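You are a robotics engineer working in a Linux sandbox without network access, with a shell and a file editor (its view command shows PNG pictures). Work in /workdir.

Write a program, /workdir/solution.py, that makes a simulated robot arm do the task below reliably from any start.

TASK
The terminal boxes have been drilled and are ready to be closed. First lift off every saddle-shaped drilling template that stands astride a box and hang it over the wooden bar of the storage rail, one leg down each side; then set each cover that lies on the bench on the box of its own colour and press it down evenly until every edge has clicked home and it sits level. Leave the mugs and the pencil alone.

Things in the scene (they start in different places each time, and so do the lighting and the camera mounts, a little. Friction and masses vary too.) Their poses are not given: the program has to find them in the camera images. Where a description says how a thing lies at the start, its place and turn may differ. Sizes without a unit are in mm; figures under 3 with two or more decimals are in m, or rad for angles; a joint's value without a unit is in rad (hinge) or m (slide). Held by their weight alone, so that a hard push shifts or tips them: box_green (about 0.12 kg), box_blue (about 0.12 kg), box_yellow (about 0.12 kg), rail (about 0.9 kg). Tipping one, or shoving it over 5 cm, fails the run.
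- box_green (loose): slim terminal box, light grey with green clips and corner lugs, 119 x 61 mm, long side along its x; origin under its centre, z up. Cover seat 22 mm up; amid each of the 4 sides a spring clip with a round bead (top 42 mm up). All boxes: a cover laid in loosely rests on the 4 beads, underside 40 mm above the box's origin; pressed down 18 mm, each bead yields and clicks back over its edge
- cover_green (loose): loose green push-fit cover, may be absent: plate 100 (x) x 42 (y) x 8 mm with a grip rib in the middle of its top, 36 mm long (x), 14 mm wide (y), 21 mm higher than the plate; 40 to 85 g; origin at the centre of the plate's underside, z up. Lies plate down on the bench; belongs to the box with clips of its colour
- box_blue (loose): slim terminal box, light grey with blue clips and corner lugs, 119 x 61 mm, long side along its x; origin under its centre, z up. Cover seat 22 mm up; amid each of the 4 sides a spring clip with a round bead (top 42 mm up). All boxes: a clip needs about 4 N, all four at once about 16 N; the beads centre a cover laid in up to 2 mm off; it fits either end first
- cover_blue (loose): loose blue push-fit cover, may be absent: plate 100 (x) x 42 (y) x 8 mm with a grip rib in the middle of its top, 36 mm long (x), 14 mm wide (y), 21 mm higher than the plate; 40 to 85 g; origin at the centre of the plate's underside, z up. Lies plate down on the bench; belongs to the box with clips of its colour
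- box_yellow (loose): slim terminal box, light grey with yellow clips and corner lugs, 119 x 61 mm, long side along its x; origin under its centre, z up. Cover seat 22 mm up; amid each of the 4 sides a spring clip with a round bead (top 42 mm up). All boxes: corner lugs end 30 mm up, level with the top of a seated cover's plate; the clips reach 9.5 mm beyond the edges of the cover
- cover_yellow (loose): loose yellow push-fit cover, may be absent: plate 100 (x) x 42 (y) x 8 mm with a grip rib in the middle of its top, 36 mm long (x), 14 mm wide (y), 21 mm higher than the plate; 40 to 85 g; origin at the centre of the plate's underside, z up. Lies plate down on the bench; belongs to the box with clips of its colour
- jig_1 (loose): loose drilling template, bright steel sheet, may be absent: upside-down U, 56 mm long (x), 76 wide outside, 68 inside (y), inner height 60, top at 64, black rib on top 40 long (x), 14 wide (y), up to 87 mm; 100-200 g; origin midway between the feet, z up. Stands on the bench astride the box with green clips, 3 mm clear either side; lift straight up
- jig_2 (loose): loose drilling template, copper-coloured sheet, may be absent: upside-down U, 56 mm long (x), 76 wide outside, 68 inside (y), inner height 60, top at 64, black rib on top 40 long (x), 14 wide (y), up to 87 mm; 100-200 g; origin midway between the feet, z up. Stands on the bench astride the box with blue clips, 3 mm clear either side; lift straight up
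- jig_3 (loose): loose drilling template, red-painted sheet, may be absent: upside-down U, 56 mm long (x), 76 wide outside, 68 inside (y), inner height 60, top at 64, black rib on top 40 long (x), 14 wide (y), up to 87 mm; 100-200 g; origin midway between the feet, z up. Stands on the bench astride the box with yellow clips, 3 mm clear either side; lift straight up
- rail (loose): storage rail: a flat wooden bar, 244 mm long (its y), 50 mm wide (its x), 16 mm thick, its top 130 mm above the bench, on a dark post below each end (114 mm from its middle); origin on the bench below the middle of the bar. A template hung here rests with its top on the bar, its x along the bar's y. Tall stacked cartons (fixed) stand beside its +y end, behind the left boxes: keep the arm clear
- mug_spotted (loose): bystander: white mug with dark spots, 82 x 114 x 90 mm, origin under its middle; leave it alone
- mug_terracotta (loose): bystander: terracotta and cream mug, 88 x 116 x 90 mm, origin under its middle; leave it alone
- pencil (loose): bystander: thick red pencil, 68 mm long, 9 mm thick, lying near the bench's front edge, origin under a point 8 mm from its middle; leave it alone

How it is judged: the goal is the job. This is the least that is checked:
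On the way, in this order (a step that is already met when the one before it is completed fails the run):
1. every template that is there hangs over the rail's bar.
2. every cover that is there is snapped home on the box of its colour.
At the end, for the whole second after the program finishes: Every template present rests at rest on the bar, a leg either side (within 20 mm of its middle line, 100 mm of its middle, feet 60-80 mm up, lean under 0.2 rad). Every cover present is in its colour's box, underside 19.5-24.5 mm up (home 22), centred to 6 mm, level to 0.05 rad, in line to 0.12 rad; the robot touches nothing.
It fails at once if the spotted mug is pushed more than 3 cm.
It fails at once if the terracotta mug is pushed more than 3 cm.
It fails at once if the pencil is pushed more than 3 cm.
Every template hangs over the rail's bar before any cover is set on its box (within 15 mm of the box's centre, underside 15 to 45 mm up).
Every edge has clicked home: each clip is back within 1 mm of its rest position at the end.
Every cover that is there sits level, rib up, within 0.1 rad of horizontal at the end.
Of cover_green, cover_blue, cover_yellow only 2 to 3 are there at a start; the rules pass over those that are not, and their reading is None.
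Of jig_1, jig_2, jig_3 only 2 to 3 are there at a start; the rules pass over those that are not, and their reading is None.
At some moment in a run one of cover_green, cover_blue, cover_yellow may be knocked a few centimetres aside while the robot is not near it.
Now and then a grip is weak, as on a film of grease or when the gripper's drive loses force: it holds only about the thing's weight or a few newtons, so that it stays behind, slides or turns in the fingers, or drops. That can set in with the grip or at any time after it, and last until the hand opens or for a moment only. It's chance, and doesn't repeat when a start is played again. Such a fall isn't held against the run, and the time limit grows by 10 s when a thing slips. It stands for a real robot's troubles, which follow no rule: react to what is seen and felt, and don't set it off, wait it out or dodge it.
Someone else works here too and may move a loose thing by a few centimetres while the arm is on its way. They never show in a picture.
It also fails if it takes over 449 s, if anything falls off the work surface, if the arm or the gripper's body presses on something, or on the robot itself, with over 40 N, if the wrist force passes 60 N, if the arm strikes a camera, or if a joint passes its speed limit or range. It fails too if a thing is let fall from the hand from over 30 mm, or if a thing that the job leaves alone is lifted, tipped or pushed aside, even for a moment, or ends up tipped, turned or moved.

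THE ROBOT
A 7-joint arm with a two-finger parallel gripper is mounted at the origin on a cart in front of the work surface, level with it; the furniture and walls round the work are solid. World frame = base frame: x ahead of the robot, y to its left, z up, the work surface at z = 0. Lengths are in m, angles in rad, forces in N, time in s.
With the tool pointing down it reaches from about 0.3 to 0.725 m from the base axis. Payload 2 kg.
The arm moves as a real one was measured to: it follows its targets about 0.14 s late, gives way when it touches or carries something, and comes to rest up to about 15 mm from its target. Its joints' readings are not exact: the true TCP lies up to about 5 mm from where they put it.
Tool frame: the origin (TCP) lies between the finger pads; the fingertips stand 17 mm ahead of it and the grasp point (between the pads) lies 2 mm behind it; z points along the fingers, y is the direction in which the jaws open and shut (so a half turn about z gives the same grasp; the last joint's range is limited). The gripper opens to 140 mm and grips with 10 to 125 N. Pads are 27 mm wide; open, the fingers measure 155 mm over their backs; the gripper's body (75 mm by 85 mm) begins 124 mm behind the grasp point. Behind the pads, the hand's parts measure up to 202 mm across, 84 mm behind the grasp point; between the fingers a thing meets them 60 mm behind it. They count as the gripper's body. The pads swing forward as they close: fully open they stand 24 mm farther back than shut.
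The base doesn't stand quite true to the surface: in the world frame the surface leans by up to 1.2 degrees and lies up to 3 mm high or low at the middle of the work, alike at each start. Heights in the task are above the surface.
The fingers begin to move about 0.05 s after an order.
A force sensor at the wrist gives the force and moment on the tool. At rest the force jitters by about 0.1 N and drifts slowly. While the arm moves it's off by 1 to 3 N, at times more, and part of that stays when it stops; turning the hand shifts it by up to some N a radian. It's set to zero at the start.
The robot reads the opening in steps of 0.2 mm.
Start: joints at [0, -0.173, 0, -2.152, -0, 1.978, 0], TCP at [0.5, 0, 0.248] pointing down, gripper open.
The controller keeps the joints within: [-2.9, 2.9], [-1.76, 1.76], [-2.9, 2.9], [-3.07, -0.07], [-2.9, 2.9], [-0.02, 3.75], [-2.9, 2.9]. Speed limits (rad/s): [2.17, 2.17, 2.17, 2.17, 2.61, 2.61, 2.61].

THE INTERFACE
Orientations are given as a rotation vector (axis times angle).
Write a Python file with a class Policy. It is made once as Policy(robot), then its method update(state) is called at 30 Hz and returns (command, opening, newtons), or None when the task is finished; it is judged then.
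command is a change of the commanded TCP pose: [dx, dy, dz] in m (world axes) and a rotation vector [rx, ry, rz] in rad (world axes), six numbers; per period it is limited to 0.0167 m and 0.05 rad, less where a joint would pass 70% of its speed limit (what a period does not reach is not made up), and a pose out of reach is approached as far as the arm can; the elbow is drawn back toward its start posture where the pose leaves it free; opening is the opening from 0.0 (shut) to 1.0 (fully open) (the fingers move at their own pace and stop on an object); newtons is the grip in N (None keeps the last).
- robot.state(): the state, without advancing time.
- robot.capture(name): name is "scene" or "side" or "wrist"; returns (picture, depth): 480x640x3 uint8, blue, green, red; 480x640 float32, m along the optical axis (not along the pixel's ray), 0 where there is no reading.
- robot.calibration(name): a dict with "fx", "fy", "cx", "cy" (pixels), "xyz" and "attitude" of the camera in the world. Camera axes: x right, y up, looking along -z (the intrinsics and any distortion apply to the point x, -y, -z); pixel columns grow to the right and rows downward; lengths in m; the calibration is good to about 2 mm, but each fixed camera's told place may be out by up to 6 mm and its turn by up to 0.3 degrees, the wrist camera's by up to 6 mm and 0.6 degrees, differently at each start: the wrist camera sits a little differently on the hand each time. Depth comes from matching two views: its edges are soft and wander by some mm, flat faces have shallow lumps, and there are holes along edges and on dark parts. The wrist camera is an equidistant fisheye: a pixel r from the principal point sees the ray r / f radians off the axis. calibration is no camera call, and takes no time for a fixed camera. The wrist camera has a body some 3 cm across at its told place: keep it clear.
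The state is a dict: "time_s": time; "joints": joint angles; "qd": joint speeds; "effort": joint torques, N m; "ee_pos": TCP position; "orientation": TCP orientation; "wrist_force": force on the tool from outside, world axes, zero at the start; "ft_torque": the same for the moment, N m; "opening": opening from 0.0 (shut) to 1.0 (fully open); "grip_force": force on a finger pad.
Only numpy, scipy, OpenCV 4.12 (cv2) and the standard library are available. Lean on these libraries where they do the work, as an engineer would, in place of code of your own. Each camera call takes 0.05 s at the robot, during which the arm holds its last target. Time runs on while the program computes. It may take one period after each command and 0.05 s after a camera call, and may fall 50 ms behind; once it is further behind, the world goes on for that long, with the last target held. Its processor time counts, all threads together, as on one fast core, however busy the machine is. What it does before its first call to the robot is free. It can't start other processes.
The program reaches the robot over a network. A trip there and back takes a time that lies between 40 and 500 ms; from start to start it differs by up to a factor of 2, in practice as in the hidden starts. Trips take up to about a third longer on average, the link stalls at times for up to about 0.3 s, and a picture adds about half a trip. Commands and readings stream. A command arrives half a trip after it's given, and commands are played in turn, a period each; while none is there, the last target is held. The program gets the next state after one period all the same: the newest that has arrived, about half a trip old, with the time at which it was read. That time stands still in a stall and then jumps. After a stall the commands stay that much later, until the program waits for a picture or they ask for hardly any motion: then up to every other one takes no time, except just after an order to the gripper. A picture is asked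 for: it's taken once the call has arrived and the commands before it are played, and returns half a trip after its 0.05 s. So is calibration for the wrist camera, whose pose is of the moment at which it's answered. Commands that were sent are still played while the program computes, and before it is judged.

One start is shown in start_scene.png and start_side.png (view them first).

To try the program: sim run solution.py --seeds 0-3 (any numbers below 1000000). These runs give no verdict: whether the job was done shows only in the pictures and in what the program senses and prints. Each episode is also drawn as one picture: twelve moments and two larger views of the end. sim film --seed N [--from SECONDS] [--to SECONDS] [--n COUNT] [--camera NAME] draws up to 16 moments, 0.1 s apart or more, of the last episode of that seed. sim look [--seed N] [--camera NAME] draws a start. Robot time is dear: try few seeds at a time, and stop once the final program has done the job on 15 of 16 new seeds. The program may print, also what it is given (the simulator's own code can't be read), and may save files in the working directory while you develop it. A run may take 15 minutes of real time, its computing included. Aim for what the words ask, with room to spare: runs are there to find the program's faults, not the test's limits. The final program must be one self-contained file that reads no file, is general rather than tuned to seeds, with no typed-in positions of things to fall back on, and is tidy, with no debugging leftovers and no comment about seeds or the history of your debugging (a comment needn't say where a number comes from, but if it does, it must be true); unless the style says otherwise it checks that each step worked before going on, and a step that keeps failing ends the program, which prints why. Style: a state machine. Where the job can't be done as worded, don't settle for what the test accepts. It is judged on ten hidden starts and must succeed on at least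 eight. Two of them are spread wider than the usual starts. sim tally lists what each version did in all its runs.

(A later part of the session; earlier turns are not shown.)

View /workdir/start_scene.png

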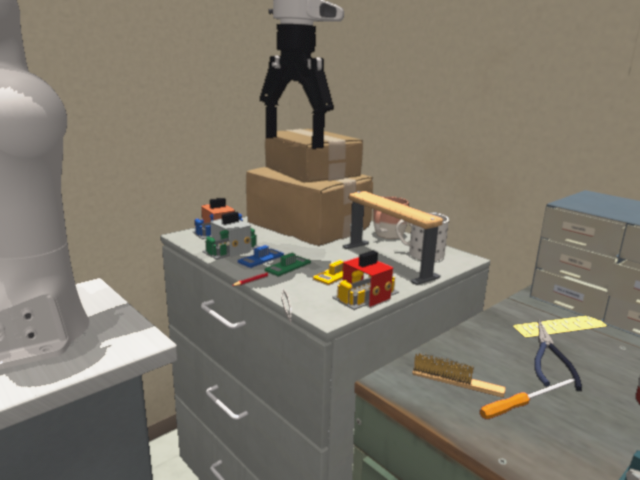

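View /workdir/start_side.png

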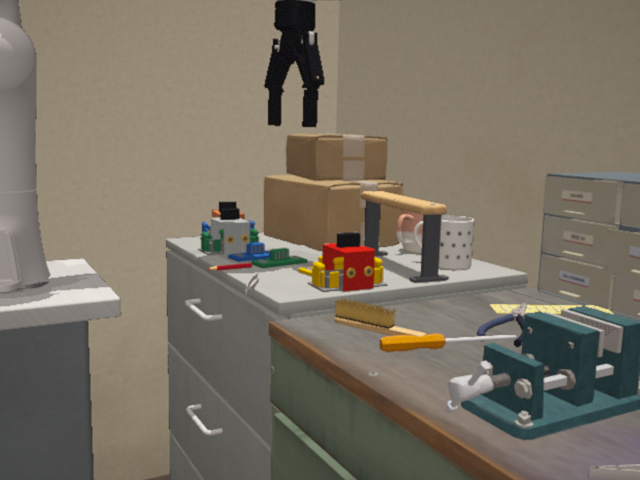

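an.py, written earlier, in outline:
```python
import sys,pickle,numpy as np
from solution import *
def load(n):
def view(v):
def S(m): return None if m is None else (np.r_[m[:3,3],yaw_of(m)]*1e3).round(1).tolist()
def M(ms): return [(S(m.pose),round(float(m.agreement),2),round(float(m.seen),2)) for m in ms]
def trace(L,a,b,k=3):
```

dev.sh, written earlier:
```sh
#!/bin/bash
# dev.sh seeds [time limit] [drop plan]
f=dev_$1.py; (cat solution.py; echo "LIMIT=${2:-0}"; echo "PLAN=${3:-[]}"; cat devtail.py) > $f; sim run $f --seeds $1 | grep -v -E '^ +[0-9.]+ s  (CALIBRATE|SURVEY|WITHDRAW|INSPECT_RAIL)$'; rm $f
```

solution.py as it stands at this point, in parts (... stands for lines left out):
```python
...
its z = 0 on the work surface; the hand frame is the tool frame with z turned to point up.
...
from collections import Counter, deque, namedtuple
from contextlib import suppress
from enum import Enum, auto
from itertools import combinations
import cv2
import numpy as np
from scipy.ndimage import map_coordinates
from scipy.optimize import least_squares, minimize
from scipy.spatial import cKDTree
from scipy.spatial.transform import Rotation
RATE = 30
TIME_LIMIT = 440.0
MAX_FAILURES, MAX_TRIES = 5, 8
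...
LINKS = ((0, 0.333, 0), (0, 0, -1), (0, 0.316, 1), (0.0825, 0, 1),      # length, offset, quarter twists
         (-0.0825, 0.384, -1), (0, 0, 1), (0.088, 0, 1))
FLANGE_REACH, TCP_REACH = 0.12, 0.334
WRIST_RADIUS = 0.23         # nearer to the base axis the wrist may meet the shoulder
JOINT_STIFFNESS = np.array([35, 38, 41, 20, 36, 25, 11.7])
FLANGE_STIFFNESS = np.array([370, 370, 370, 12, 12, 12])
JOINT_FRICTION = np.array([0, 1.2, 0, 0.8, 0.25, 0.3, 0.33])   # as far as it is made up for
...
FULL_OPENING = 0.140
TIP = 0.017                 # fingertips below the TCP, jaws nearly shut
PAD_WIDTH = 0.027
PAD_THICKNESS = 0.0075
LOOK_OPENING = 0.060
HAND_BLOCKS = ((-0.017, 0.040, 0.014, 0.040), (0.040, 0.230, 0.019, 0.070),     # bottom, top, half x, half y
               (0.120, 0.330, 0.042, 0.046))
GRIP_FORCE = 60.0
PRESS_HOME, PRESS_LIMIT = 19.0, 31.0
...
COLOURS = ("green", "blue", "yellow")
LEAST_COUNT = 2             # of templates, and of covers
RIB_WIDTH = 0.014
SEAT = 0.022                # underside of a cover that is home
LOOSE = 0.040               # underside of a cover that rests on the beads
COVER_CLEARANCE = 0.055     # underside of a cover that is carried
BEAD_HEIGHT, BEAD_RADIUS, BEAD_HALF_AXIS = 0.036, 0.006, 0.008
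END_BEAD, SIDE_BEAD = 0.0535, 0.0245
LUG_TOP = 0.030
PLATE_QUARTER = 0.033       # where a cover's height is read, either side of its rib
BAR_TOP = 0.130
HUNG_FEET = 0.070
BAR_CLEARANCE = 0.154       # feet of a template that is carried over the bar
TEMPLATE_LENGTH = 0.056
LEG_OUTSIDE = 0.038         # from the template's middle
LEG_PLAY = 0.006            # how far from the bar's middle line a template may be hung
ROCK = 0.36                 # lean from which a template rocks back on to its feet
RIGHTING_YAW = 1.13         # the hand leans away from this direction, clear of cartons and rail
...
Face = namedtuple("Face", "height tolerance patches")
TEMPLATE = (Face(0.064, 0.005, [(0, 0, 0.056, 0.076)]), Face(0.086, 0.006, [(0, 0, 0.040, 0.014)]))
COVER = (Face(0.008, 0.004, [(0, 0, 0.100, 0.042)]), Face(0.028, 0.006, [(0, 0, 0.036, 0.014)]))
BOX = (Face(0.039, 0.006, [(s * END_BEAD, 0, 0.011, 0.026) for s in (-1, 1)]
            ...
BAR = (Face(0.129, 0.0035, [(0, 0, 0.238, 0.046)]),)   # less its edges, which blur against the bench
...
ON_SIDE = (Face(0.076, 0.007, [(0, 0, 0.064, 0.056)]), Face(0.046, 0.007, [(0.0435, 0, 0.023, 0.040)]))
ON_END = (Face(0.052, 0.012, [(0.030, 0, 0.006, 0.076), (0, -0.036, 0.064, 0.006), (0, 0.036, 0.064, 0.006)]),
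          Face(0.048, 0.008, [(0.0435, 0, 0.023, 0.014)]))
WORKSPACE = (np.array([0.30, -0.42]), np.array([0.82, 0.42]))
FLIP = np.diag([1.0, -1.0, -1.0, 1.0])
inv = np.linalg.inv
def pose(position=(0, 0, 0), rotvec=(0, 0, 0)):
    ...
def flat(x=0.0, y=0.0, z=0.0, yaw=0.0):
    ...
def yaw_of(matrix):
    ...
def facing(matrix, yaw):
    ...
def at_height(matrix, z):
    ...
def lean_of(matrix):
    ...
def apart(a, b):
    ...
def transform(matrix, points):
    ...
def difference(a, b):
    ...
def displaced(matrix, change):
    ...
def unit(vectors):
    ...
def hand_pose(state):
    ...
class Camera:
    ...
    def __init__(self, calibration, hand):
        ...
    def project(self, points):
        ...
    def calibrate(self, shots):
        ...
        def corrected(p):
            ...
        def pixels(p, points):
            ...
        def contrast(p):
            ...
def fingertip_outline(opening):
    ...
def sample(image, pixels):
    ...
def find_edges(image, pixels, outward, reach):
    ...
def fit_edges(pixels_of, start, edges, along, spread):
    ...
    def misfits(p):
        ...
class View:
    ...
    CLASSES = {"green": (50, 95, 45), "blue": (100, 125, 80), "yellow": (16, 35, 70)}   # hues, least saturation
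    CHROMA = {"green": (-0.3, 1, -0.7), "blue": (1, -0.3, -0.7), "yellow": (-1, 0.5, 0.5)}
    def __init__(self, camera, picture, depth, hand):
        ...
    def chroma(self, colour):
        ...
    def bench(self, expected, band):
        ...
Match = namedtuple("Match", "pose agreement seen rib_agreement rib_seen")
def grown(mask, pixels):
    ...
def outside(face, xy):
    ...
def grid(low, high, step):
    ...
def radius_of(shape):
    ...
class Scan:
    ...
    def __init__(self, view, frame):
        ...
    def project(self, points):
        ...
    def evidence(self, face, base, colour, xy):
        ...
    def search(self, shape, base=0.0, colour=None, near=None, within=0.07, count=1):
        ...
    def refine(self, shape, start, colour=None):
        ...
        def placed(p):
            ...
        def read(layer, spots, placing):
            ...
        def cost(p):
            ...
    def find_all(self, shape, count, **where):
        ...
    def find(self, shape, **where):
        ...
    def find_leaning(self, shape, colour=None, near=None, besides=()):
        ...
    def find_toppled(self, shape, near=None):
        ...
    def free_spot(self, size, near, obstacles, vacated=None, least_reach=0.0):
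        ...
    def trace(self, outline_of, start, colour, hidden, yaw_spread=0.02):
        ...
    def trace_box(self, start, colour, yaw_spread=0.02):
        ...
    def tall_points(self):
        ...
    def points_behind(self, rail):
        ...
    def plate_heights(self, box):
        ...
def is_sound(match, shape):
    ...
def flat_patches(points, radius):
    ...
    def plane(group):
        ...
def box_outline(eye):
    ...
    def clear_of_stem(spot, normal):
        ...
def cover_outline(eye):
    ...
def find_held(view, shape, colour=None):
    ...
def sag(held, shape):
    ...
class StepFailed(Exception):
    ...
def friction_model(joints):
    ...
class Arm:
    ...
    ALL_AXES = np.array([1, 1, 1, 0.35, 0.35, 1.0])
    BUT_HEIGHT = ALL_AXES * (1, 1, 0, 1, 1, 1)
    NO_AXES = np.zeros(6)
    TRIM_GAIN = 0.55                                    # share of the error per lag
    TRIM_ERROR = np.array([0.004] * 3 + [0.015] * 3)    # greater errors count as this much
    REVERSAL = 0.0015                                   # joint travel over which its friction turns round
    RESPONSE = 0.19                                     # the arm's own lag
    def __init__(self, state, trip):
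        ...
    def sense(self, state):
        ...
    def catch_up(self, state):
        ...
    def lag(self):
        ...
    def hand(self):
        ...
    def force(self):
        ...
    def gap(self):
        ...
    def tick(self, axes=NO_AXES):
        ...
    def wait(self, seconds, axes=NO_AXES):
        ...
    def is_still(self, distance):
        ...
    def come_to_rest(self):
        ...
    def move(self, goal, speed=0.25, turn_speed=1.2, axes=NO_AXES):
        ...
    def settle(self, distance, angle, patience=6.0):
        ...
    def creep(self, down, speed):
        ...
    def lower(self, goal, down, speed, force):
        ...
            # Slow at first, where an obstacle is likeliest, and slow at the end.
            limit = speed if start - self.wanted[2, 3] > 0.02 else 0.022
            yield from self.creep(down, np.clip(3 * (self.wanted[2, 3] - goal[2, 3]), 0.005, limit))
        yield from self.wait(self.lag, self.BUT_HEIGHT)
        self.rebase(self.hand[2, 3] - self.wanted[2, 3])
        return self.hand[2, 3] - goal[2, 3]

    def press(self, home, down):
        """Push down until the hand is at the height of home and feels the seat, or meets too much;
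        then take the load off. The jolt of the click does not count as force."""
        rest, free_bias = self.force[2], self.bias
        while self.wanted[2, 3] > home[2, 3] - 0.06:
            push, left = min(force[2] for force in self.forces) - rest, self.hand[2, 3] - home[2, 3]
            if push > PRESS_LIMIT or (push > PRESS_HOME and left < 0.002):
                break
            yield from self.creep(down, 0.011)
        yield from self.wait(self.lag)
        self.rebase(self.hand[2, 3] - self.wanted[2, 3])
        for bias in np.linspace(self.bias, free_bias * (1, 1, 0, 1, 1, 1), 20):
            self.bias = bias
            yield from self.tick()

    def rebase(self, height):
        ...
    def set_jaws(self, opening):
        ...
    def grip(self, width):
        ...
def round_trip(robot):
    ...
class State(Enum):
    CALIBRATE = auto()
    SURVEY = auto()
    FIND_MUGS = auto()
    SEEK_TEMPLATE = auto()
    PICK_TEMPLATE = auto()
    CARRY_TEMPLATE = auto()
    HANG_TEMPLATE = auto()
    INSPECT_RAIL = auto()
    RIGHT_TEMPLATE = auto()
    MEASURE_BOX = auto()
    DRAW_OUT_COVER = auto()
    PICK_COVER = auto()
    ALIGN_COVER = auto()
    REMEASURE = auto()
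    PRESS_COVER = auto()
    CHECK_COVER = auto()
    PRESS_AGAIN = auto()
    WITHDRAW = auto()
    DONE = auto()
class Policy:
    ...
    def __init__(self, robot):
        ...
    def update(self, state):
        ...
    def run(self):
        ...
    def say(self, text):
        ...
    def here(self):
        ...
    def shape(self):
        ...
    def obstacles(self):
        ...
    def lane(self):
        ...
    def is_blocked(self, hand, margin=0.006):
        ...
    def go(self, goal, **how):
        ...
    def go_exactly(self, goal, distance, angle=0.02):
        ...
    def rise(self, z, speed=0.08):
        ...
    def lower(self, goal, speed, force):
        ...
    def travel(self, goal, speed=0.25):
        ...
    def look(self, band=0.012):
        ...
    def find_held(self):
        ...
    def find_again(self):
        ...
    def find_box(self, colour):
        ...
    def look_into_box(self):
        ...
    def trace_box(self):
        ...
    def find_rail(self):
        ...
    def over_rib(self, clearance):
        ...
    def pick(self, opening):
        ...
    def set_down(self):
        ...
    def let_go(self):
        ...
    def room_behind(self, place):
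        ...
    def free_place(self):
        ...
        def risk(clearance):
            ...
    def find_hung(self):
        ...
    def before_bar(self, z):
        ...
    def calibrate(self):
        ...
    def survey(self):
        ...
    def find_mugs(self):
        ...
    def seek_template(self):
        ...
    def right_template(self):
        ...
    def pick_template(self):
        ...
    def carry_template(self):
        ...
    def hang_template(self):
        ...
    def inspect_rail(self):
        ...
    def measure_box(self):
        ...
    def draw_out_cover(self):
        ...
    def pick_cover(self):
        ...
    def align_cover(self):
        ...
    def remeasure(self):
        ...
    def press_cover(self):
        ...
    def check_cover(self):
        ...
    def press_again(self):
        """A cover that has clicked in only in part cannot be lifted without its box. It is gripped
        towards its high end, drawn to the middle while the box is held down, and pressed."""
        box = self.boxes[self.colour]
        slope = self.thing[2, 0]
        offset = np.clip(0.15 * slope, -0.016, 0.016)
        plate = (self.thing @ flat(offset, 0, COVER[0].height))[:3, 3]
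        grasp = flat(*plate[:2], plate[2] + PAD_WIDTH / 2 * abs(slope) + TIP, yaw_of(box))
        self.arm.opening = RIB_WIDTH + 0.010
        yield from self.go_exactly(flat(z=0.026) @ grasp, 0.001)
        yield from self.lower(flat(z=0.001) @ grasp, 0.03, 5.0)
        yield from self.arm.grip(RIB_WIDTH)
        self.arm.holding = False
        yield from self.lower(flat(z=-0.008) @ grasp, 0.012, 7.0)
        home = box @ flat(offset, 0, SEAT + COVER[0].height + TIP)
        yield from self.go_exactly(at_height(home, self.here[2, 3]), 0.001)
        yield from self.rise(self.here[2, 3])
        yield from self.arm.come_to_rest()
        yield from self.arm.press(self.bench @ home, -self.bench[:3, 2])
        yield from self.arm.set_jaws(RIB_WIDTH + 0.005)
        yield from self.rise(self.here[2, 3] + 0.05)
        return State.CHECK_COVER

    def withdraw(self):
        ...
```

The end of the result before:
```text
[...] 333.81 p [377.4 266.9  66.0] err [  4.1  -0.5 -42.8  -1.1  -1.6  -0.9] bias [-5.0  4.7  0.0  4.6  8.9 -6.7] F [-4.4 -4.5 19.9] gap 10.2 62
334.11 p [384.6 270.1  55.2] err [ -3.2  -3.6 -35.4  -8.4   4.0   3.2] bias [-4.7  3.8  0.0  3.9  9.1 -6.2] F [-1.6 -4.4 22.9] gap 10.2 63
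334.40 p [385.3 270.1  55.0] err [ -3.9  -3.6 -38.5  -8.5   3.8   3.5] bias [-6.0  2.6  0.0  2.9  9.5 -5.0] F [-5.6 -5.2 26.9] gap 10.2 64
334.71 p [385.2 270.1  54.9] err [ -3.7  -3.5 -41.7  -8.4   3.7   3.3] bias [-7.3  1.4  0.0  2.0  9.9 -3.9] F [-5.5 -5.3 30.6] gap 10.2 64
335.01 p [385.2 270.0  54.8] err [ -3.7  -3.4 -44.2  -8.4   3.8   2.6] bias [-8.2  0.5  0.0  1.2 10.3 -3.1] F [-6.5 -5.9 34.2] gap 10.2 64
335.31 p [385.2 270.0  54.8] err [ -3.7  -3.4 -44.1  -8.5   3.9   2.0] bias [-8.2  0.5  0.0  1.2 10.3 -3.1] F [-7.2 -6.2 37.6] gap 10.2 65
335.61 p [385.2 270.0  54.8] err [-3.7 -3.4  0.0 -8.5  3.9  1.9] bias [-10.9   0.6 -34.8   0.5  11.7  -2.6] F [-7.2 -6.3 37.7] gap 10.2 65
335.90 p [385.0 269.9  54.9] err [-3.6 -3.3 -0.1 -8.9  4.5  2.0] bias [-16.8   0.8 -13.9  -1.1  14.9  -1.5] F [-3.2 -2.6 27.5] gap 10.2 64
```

```bash
cd /workdir && python3 - <<'E'
s=open('solution.py').read()
def rep(a,b,n=1):
    global s
    assert s.count(a)==n,(a,s.count(a))
    s=s.replace(a,b)
rep('''    def press(self, home, down):
''','''    def drag(self, home, down):
        """Bear down, so that what lies beneath stays in place, and slide across to above home."""
        yield from self.lower(flat(z=-0.04) @ home, down, 0.015, PRESS_HOME)
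        across = np.r_[home[:2, 3] - self.wanted[:2, 3], 0, 0, 0, 0]
        yield from self.move(displaced(self.wanted, across), axes=self.BUT_HEIGHT)
        for _ in range(8 * RATE):
            if apart(self.hand, home) < 0.0015 or self.hand[2, 3] < home[2, 3] + 0.002:
                return
            yield from self.tick(self.BUT_HEIGHT)

    def press(self, home, down, drag=False):
''')
rep('''        rest, free_bias = self.force[2], self.bias
''','''        rest, free_bias = self.force[2], self.bias
        if drag:
            yield from self.drag(home, down)
''')
rep('''        yield from self.lower(flat(z=-0.008) @ grasp, 0.012, 7.0)
        home = box @ flat(offset, 0, SEAT + COVER[0].height + TIP)
        yield from self.go_exactly(at_height(home, self.here[2, 3]), 0.001)
        yield from self.rise(self.here[2, 3])
        yield from self.arm.come_to_rest()
        yield from self.arm.press(self.bench @ home, -self.bench[:3, 2])
''','''        home = self.bench @ box @ flat(offset, 0, SEAT + COVER[0].height + TIP)
        yield from self.arm.press(home, -self.bench[:3, 2], drag=apart(self.thing, box) > 0.002)
''')
open('solution.py','w').write(s)
E
(echo "MODES=[('push',0,0,0),('push',0,0,-.003),('push',0,0,.003)]"; cat extra_pa.py) > xa.py
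(./dev.sh 16 300 "[]" xa.py > o16.txt 2>&1 &  ./dev.sh 18 280 "[]" xa.py > o18.txt 2>&1; wait); cat o16.txt o18.txt
```

```text
seed 16: ran (301.94 s, 9.61 s of it while the program computed)
  peaks (forces smoothed over 0.04 s; joint_speed as a share of its limit): {'wrist_N': 38.81, 'joint_speed': 0.51}; upsets: ['rail was moved 20 mm at 8.7 s']
  printed:
       6.0 s  FIND_MUGS
      45.0 s  1 of 3 templates hang on the bar
      76.5 s  2 of 3 templates hang on the bar
     111.8 s  3 of 3 templates hang on the bar
     121.3 s  PICK_COVER
     133.0 s  ALIGN_COVER
       INJECT ('push', 0, 0, 0)
     155.5 s  the green cover's underside is [24.  23.8 38.2 37.8] mm up
     155.5 s  PRESS_AGAIN
     178.8 s  the green cover's underside is [21.6 23.2 37.2 39. ] mm up
     178.8 s  PRESS_AGAIN
     200.4 s  the green cover's underside is [22.5 23.7 37.3 38.6] mm up
     200.4 s  PRESS_AGAIN
     221.7 s  the green cover's underside is [23.  23.9 37.7 38.2] mm up
     221.7 s  PRESS_AGAIN
     241.1 s  the green cover's underside is [23.2 24.1 38.  38.1] mm up
     241.1 s  PRESS_AGAIN
     245.2 s  PRESS_AGAIN failed: the grip is weak
     256.0 s  the green cover's underside is [24.7 24.7 37.7 37.8] mm up
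     256.0 s  PRESS_AGAIN
     278.1 s  the green cover's underside is [24.8 24.8 38.1 37.9] mm up
     278.1 s  PRESS_AGAIN
     300.0 s  the green cover's underside is [24.8 24.6 37.7 37.9] mm up
     300.0 s  PRESS_AGAIN
    LOG data/r_531546.pkl
seed 16 drawn, picture: /workdir/pics/film_39_16.png
1 run
seed 18: ran (281.75 s, 10.46 s of it while the program computed)
  peaks (forces smoothed over 0.04 s; joint_speed as a share of its limit): {'wrist_N': 39.31, 'joint_speed': 0.5}; upsets: ['cover_blue knocked at 8.5 s', 'rail was moved 35 mm at 9.8 s']
  printed:
       6.5 s  FIND_MUGS
      45.5 s  1 of 2 templates hang on the bar
      79.2 s  2 of 2 templates hang on the bar
      88.8 s  PICK_COVER
     100.1 s  ALIGN_COVER
       INJECT ('push', 0, 0, 0)
     121.8 s  the blue cover's underside is [22.3 22.1 22.3 22.3] mm up
     130.4 s  PICK_COVER
     139.7 s  PICK_COVER failed: the grip is weak
     148.4 s  PICK_COVER
     160.0 s  ALIGN_COVER
       INJECT ('push', 0, 0, -0.003)
     181.3 s  the yellow cover's underside is [23.2 23.4 37.6 37.9] mm up
     181.3 s  PRESS_AGAIN
     188.2 s  PRESS_AGAIN failed: the grip is weak
     197.1 s  the yellow cover's underside is [23.4 23.6 37.8 37.5] mm up
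     197.1 s  PRESS_AGAIN
     218.2 s  the yellow cover's underside is [24.7 24.6 39.  38.9] mm up
     218.2 s  PRESS_AGAIN
     239.7 s  the yellow cover's underside is [24.9 24.8 38.5 38.5] mm up
     239.7 s  PRESS_AGAIN
     257.3 s  the yellow cover's underside is [24.7 24.7 38.  37.9] mm up
     257.3 s  PRESS_AGAIN
     279.5 s  the yellow cover's underside is [24.5 24.5 37.8 37.7] mm up
     279.5 s  PRESS_AGAIN
    LOG data/r_974694.pkl
seed 18 drawn, picture: /workdir/pics/film_38_18.png
1 run
```

```bash
cd /workdir && python3 an.py 531546 t 161 176 9 | cut -c1-190; cat > m4.py <<'E'
from an import *
for n,c,a,b in ((531546,'green',150,301),(974694,'yellow',180,281)):
  L,V,T=load(n)
  for v in V:
    if a<v['t']<b and v['last'].startswith('CHECK'):
        w,s=view(v); b0=v['boxes'].get(c)
        m=s.search(BOX,colour=c,near=b0)[0]; box=facing(m.pose,0)
        h=s.plate_heights(box)-.008
        slope=(h[2:].mean()-h[:2].mean())/.066
        fr=box@pose((0,0,h.mean()),(0,-np.arctan(slope),0))
        f=Scan(w,s.frame@fr).find(COVER,colour=c,near=np.eye(4),within=.02)
        print(v['t'],S(box),round(m.agreement,2),S(f))
E
python3 m4.py; python3 - <<'E'
from an import *
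L,V,T=load(974694)
vs=[v for v in V if v['t']>180 and v['last'].startswith('CHECK')]
cv2.imwrite('pics/a.png',np.hstack([cv2.resize(v['im'][150:370,220:380],None,fx=3.5,fy=3.5,interpolation=cv2.INTER_CUBIC) for v in (vs[0],vs[2],vs[-1])]))
E
```

View /workdir/pics/a.png

```text
161.00 p [453.8 273.1  68.5] err [-0.3 -0.0  0.0  1.2  0.7  0.1] bias [-4.5  1.0  2.5  9.7  1.4 -4.4] F [-0.8 -0.8  4.1] gap 10.2 61
161.28 p [453.8 273.1  68.6] err [-0.4 -0.0 -2.9  1.2  0.7  0.2] bias [-4.5  1.0  2.5  9.7  1.4 -4.4] F [-0.7 -0.9  4.1] gap 10.2 61
161.60 p [453.8 273.1  68.6] err [-0.4  0.1 -9.5  1.2  0.7  0.1] bias [-4.5  1.0  2.5  9.7  1.4 -4.4] F [-0.7 -0.9  4.1] gap 10.2 61
161.88 p [453.9 273.2  68.5] err [ -0.4   0.1 -16.1   1.0   1.0   0.1] bias [-4.7  1.0  2.5  9.8  1.5 -4.4] F [-1.7 -1.5  7.2] gap 10.2 61
162.20 p [453.9 273.1  68.3] err [ -0.4   0.2 -21.8   0.7   1.3  -0.2] bias [-4.8  1.1  2.5  9.9  1.6 -4.4] F [-3.1 -2.4 12.5] gap 10.2 61
162.50 p [453.9 273.2  68.2] err [ -0.4   0.2 -26.1   0.3   1.7  -0.6] bias [-4.9  1.1  2.5  9.9  1.8 -4.6] F [-4.2 -3.3 17.0] gap 10.2 62
162.80 p [453.9 273.3  68.1] err [ -0.4   0.2 -30.5   0.0   2.0  -0.7] bias [-5.0  1.1  2.5 10.0  2.0 -4.8] F [-5.0 -4.0 20.5] gap 10.2 62
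163.10 p [454.0 273.3  68.0] err [ -0.5   0.2 -34.5  -0.4   2.6  -0.7] bias [-5.2  1.2  2.5 10.0  2.3 -5.0] F [-6.1 -4.6 23.8] gap 10.2 62
163.39 p [454.2 273.5  67.9] err [ -0.7   0.1 -34.3  -1.1   3.7  -0.5] bias [-5.4  1.2  2.5  9.9  2.7 -5.3] F [-6.7 -5.2 27.0] gap 10.2 63
163.70 p [454.3 273.5  67.9] err [-6.0  0.5  0.0 -1.2  3.8 -0.4] bias [ -5.7   1.3 -31.9   9.7   3.2  -5.4] F [-6.6 -5.1 26.8] gap 10.2 63
164.00 p [454.1 273.4  67.9] err [-5.9  0.6 -0.0 -3.6  7.8 -0.2] bias [ -6.0   1.3 -31.9   9.5   3.7  -5.5] F [-4.3 -3.9 24.2] gap 10.2 62
164.28 p [453.9 273.1  68.0] err [-5.7  0.9 -0.1 -9.2 17.5 -0.1] bias [ -7.2   1.5 -31.9   8.6   5.5  -5.6] F [-3.5 -3.8 22.8] gap 10.2 62
164.58 p [453.9 273.2  68.0] err [-5.7  0.8 -0.1 -9.2 17.6 -0.0] bias [ -8.6   1.8 -31.9   7.4   7.3  -5.6] F [-3.4 -3.7 22.8] gap 10.2 62
164.89 p [453.9 273.1  68.0] err [-5.7  0.9 -0.1 -9.2 17.5  0.5] bias [-10.1   2.1 -31.9   6.3   9.2  -5.6] F [-3.3 -3.5 22.7] gap 10.2 62
165.20 p [453.9 273.1  68.0] err [-5.6  0.9 -0.1 -9.1 17.5  0.9] bias [-11.5   2.4 -31.9   5.1  11.0  -5.3] F [-2.8 -3.3 22.6] gap 10.2 62
165.50 p [453.9 273.1  68.0] err [-5.6  0.9 -0.1 -9.1 17.4  1.4] bias [-12.9   2.7 -31.9   4.0  12.9  -4.9] F [-2.3 -3.5 22.5] gap 10.2 62
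165.78 p [453.8 273.2  68.0] err [-5.6  0.8 -0.1 -9.2 17.4  1.6] bias [-14.3   3.1 -31.9   2.9  14.8  -4.4] F [-1.9 -3.7 22.3] gap 10.2 62
166.10 p [453.8 273.2  68.0] err [-5.5  0.8 -0.1 -9.2 17.4  1.8] bias [-15.7   3.4 -31.9   1.7  16.6  -3.8] F [-1.4 -4.0 22.0] gap 10.2 62
166.38 p [453.7 273.2  68.0] err [-5.5  0.8 -0.1 -9.1 17.4  1.8] bias [-17.2   3.7 -31.9   0.6  18.5  -3.1] F [-0.7 -4.2 22.0] gap 10.2 62
166.70 p [453.7 273.2  68.0] err [-5.5  0.8 -0.1 -9.2 17.4  1.9] bias [-18.6   3.9 -31.9  -0.5  20.4  -2.5] F [-0.3 -4.3 21.9] gap 10.2 62
167.00 p [453.6 273.3  68.0] err [-5.4  0.7 -0.1 -9.1 17.3  1.7] bias [-20.0   4.2 -31.9  -1.7  22.2  -1.9] F [ 0.2 -4.6 21.7] gap 10.2 62
167.30 p [453.5 273.3  68.0] err [-5.3  0.7 -0.1 -9.1 17.2  1.7] bias [-21.4   4.5 -31.9  -2.8  24.1  -1.3] F [ 0.6 -4.7 21.5] gap 10.2 62
167.59 p [453.5 273.4  68.0] err [-5.2  0.6 -0.1 -9.1 17.1  1.5] bias [-22.8   4.7 -31.9  -3.9  25.9  -0.7] F [ 1.4 -4.8 21.3] gap 10.2 62
167.89 p [453.4 273.4  68.0] err [-5.1  0.6 -0.0 -9.0 17.0  1.4] bias [-24.2   5.0 -31.9  -5.1  27.8  -0.2] F [ 1.8 -4.9 21.1] gap 10.2 62
168.19 p [453.3 273.6  68.0] err [-5.0  0.4 -0.1 -9.1 16.9  1.1] bias [-25.7   5.1 -31.9  -6.2  29.7   0.3] F [ 2.1 -5.0 21.0] gap 10.2 62
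168.48 p [453.1 273.7  68.0] err [-4.9  0.3 -0.0 -9.0 16.8  1.0] bias [-27.1   5.2 -31.9  -7.3  31.5   0.6] F [ 2.5 -5.0 20.8] gap 10.2 62
168.80 p [452.9 274.0  67.9] err [-4.6  0.0 -0.0 -9.0 16.6  0.7] bias [-28.5   5.3 -31.9  -8.4  33.4   1.0] F [ 2.9 -4.9 20.8] gap 10.2 62
169.10 p [452.7 274.2  67.9] err [-4.5 -0.2  0.0 -9.0 16.6  0.7] bias [-29.9   5.3 -31.9  -9.5  35.3   1.2] F [ 3.7 -5.0 20.5] gap 10.2 62
169.40 p [452.2 274.5  67.9] err [-4.0 -0.5  0.1 -8.9 16.3  0.7] bias [-31.3   5.2 -31.9 -10.6  37.1   1.4] F [ 4.0 -5.2 20.5] gap 10.2 62
169.69 p [451.8 274.8  67.8] err [-3.6 -0.8  0.1 -8.7 16.1  0.7] bias [-32.7   4.9 -31.9 -11.7  39.0   1.7] F [ 4.3 -5.0 19.9] gap 10.2 62
170.00 p [451.6 274.9  67.8] err [-3.4 -0.9  0.2 -8.7 16.0  0.9] bias [-33.9   4.6 -31.9 -12.8  40.9   2.0] F [ 4.8 -5.0 19.6] gap 10.2 62
170.29 p [451.1 275.0  67.7] err [-2.9 -1.0  0.3 -8.5 15.7  0.8] bias [-35.0   4.3 -31.9 -13.9  42.7   2.3] F [ 5.2 -4.8 19.4] gap 10.2 62
170.59 p [451.1 275.0  67.6] err [-2.9 -1.0  0.3 -8.5 15.6  0.8] bias [-36.0   3.9 -31.9 -14.9  44.6   2.5] F [ 5.7 -4.8 19.2] gap 10.2 62
170.90 p [450.3 275.2  67.5] err [-2.1 -1.2  0.4 -8.0 14.8  0.3] bias [-37.0   3.5 -31.9 -16.0  46.4   2.7] F [ 4.8 -4.1 19.4] gap 10.2 62
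171.19 p [448.9 276.3  67.5] err [-0.6 -2.3  0.5 -7.8 14.4 -1.2] bias [-37.4   2.8 -31.9 -16.9  48.2   2.5] F [ 5.0 -4.0 19.2] gap 10.2 62
171.50 p [448.8 276.3  67.5] err [-0.6 -2.3  0.4 -7.8 14.4 -1.2] bias [-37.6   2.0 -31.9 -17.9  50.0   2.0] F [ 5.2 -3.9 19.2] gap 10.2 62
171.80 p [448.8 276.3  67.5] err [-0.6 -2.3 -0.6 -7.8 14.3 -1.3] bias [-37.8   1.2 -31.9 -18.9  51.8   1.6] F [ 5.5 -3.8 19.1] gap 10.2 62
172.10 p [448.8 276.3  67.5] err [-0.5 -2.3 -3.9 -7.7 14.2 -1.2] bias [-38.0   0.3 -31.9 -19.9  53.6   1.1] F [ 6.1 -4.2 18.9] gap 10.2 62
172.40 p [448.7 276.3  67.4] err [-0.5 -2.2 -7.2 -7.7 14.2 -1.2] bias [-38.2  -0.5 -31.9 -20.8  55.3   0.7] F [ 6.1 -4.1 20.1] gap 10.2 62
172.70 p [448.7 276.3  67.4] err [ -0.5  -2.1 -10.5  -7.6  14.1  -1.2] bias [-38.4  -1.3 -31.9 -21.8  57.1   0.3] F [ 5.6 -4.2 22.0] gap 10.2 62
172.99 p [448.7 276.3  67.3] err [ -0.5  -2.1 -13.7  -7.6  14.0  -1.2] bias [-38.5  -2.1 -31.9 -22.7  58.8  -0.2] F [ 5.1 -4.4 24.2] gap 10.2 63
173.30 p [448.7 276.2  67.2] err [ -0.4  -2.0 -16.9  -7.5  13.9  -1.3] bias [-38.7  -2.8 -31.9 -23.7  60.6  -0.6] F [ 4.5 -4.9 26.4] gap 10.2 63
173.60 p [448.7 276.2  67.2] err [ -0.5  -2.0 -20.2  -7.6  13.9  -1.2] bias [-38.9  -3.5 -31.9 -24.6  62.3  -1.0] F [ 4.1 -4.8 28.4] gap 10.2 63
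173.89 p [448.7 276.2  67.2] err [ -0.5  -1.9 -23.4  -7.5  13.9  -1.2] bias [-39.0  -4.3 -31.9 -25.5  64.0  -1.5] F [ 3.5 -5.0 30.5] gap 10.2 63
174.20 p [448.7 276.2  67.1] err [ -0.4  -1.9 -26.7  -7.5  13.9  -1.2] bias [-39.2  -4.9 -31.9 -26.5  65.8  -1.9] F [ 2.8 -5.2 32.7] gap 10.2 63
174.50 p [448.7 276.2  67.0] err [ -0.4  -1.8 -29.9  -7.5  13.8  -1.1] bias [-39.3  -5.6 -31.9 -27.4  67.5  -2.3] F [ 2.2 -5.3 34.7] gap 10.2 64
174.80 p [448.7 276.2  67.0] err [ -0.4  -1.8 -31.3  -7.4  13.8  -1.1] bias [-39.4  -5.9 -31.9 -27.8  68.2  -2.5] F [ 1.7 -5.5 36.9] gap 10.2 64
175.10 p [448.6 276.1  66.9] err [ -0.4  -1.7 -31.2  -7.3  13.6  -1.1] bias [-39.4  -5.9 -31.9 -27.8  68.2  -2.5] F [ 1.2 -5.4 37.9] gap 10.2 64
175.39 p [448.6 276.1  66.9] err [-0.4 -1.7 -0.0 -7.4 13.6 -1.0] bias [-24.7  -3.0 -36.5 -12.0  40.1  -3.3] F [ 1.2 -5.4 37.8] gap 10.2 64
175.70 p [449.0 276.2  67.3] err [-0.8 -1.8 -0.4 -7.6 14.1 -0.9] bias [-8.2  0.3 -6.6  5.7  8.4 -4.2] F [ 1.0 -3.3 23.7] gap 10.2 63
175.99 p [449.4 276.1  68.0] err [-1.2 -1.7 -1.1 -7.1 13.4 -0.3] bias [-4.5  1.0  0.0  9.7  1.4 -4.4] F [ 0.9 -0.1  5.1] gap 10.2 61
155.4833 [432.3, 273.2, 0.0, 87.1] 0.15 [7.4, -0.7, 0.0, -23.2]
178.775 [429.7, 275.0, 0.0, 105.0] 0.17 [4.0, -0.2, 0.0, -90.2]
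200.4417 [428.8, 278.0, 0.0, 105.5] 0.15 [4.3, 0.1, 0.0, -52.5]
221.7167 [427.0, 281.4, 0.0, 120.3] 0.16 [4.2, -0.6, 0.0, -66.4]
241.0583 [425.5, 283.9, 0.0, 130.7] 0.18 [4.6, -0.1, 0.0, -67.6]
256.0083 [426.2, 283.1, 0.0, 132.3] 0.16 [4.3, 0.2, 0.0, -2.0]
278.0667 [425.4, 283.0, 0.0, 145.5] 0.16 [5.2, -0.4, 0.0, -14.2]
299.9917 [424.4, 281.8, 0.0, 126.5] 0.15 [5.3, 0.3, 0.0, 0.2]
181.3083 [452.8, 129.4, 0.0, -130.7] 0.12 [8.3, 0.3, 0.0, 0.2]
197.05 [453.0, 129.3, 0.0, -138.7] 0.13 [7.5, 0.4, 0.0, 12.3]
218.2417 [451.6, 129.4, 0.0, -133.3] 0.13 [5.3, 0.3, 0.0, -0.1]
239.65 [452.0, 129.5, 0.0, -136.1] 0.16 [3.3, -0.6, 0.0, 1.8]
257.2583 [451.6, 129.4, 0.0, -126.2] 0.17 [3.5, 0.3, 0.0, -0.3]
279.4583 [451.3, 129.5, 0.0, -132.3] 0.14 [5.2, 0.3, 0.0, 0.4]
```

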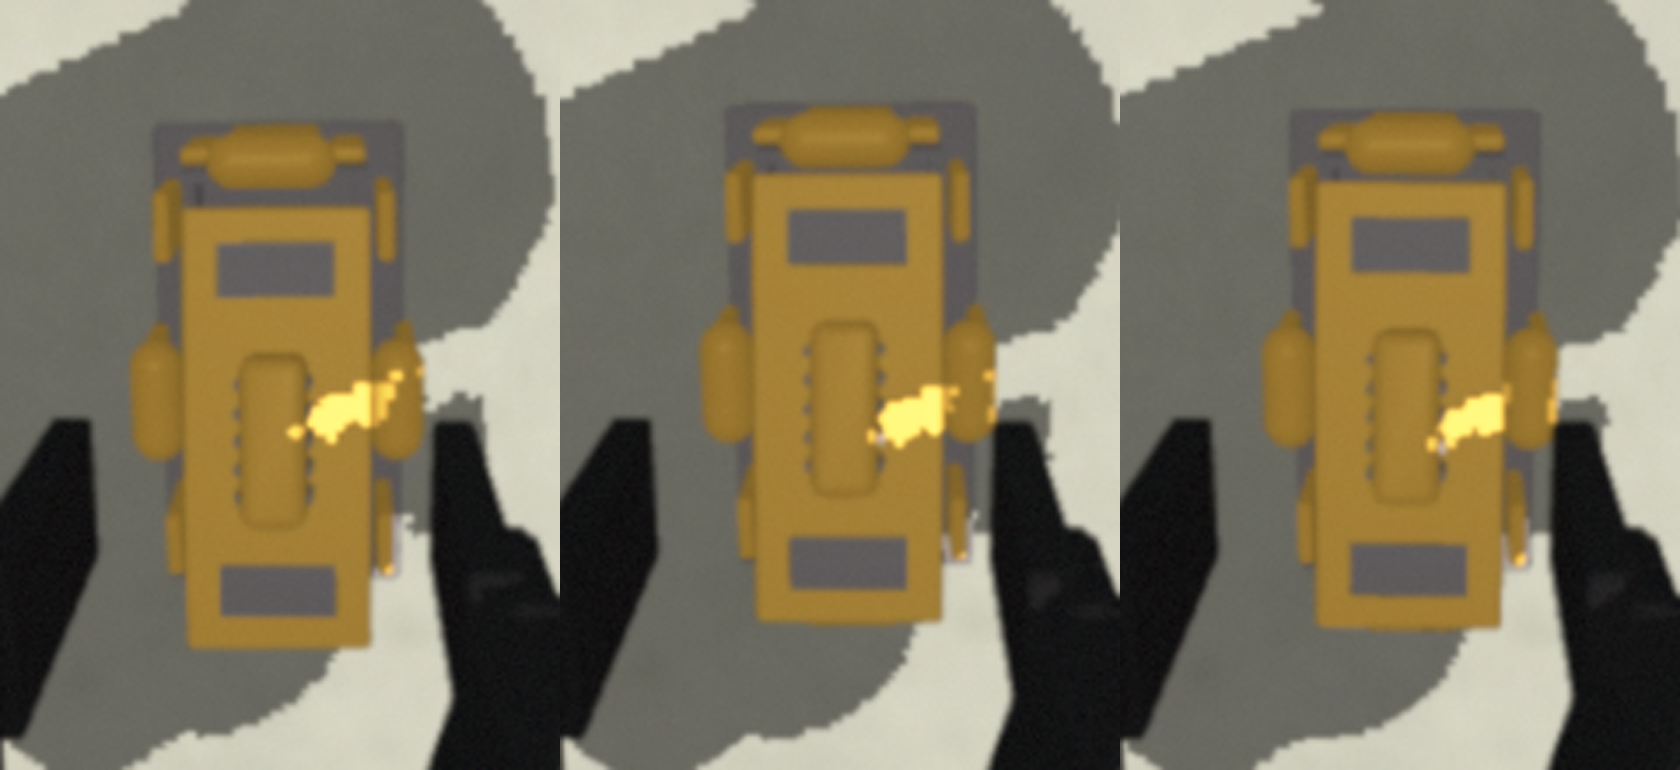

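```bash
cd /workdir && python3 - <<'E'
s=open('solution.py').read()
def rep(a,b,n=1):
    global s
    assert s.count(a)==n,(a,s.count(a))
    s=s.replace(a,b)
rep('''        home = self.bench @ box @ flat(offset, 0, SEAT + COVER[0].height + TIP)
        yield from self.arm.press(home, -self.bench[:3, 2], drag=apart(self.thing, box) > 0.002)
''','''        astray = (inv(box) @ self.thing)[0, 3] + 0.012 * slope      # more if it slopes: the fingers give
        home = at_height(grasp, SEAT + COVER[0].height + TIP) @ flat(x=-astray)
        yield from self.arm.press(self.bench @ home, -self.bench[:3, 2], drag=abs(astray) > 0.002)
''')
rep("for _ in range(8 * RATE):","for _ in range(12 * RATE):")
open('solution.py','w').write(s)
E
(./dev.sh 16 320 "[]" xa.py > o16.txt 2>&1 &  ./dev.sh 18 280 "[]" xa.py > o18.txt 2>&1; wait); cat o16.txt o18.txt; python3 m4.py
```

```text
seed 16: ran (228.1 s, 8.89 s of it while the program computed)
  peaks (forces smoothed over 0.04 s; joint_speed as a share of its limit): {'wrist_N': 8.17, 'joint_speed': 0.65}; upsets: ['rail was moved 20 mm at 8.8 s']
  printed:
       6.0 s  FIND_MUGS
      45.6 s  1 of 3 templates hang on the bar
      77.4 s  2 of 3 templates hang on the bar
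     112.3 s  2 of 3 templates hang on the bar
     138.1 s  a leg meets something 140 mm up
     149.6 s  a leg meets something 140 mm up
     162.1 s  a leg meets something 140 mm up
     175.2 s  a leg meets something 140 mm up
     189.1 s  a leg meets something 140 mm up
     203.6 s  a leg meets something 140 mm up
     218.7 s  a leg meets something 140 mm up
     226.5 s  giving up at HANG_TEMPLATE: it has no effect
    LOG data/r_531546.pkl
seed 16 drawn, picture: /workdir/pics/film_40_16.png
1 run
seed 18: ran (224.87 s, 7.84 s of it while the program computed)
  peaks (forces smoothed over 0.04 s; joint_speed as a share of its limit): {'wrist_N': 41.33, 'joint_speed': 0.5}; upsets: ['cover_blue knocked at 8.5 s', 'rail was moved 35 mm at 9.8 s']
  printed:
       6.5 s  FIND_MUGS
      45.5 s  1 of 2 templates hang on the bar
      79.7 s  2 of 2 templates hang on the bar
      89.2 s  PICK_COVER
     100.4 s  ALIGN_COVER
       INJECT ('push', 0, 0, 0)
     122.1 s  the blue cover's underside is [22.1 22.1 22.4 22.4] mm up
     130.5 s  PICK_COVER
     141.5 s  ALIGN_COVER
       INJECT ('push', 0, 0, -0.003)
     163.1 s  the yellow cover's underside is [23.7 23.4 37.7 37.8] mm up
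     163.1 s  PRESS_AGAIN
     192.0 s  the yellow cover's underside is [24.  24.1 37.6 37.4] mm up
     192.0 s  PRESS_AGAIN
     219.1 s  the yellow cover's underside is [22.2 22.  22.3 22. ] mm up
     222.6 s  the job is done
    LOG data/r_974694.pkl
seed 18 drawn, picture: /workdir/pics/film_41_18.png
1 run
192.0167 [444.8, 131.8, 0.0, -116.1] 0.13 [5.5, 0.3, 0.0, -0.4]
219.1417 [434.6, 132.7, 0.0, -106.8] 0.69 [1.9, 0.9, 0.0, -18.5]
```

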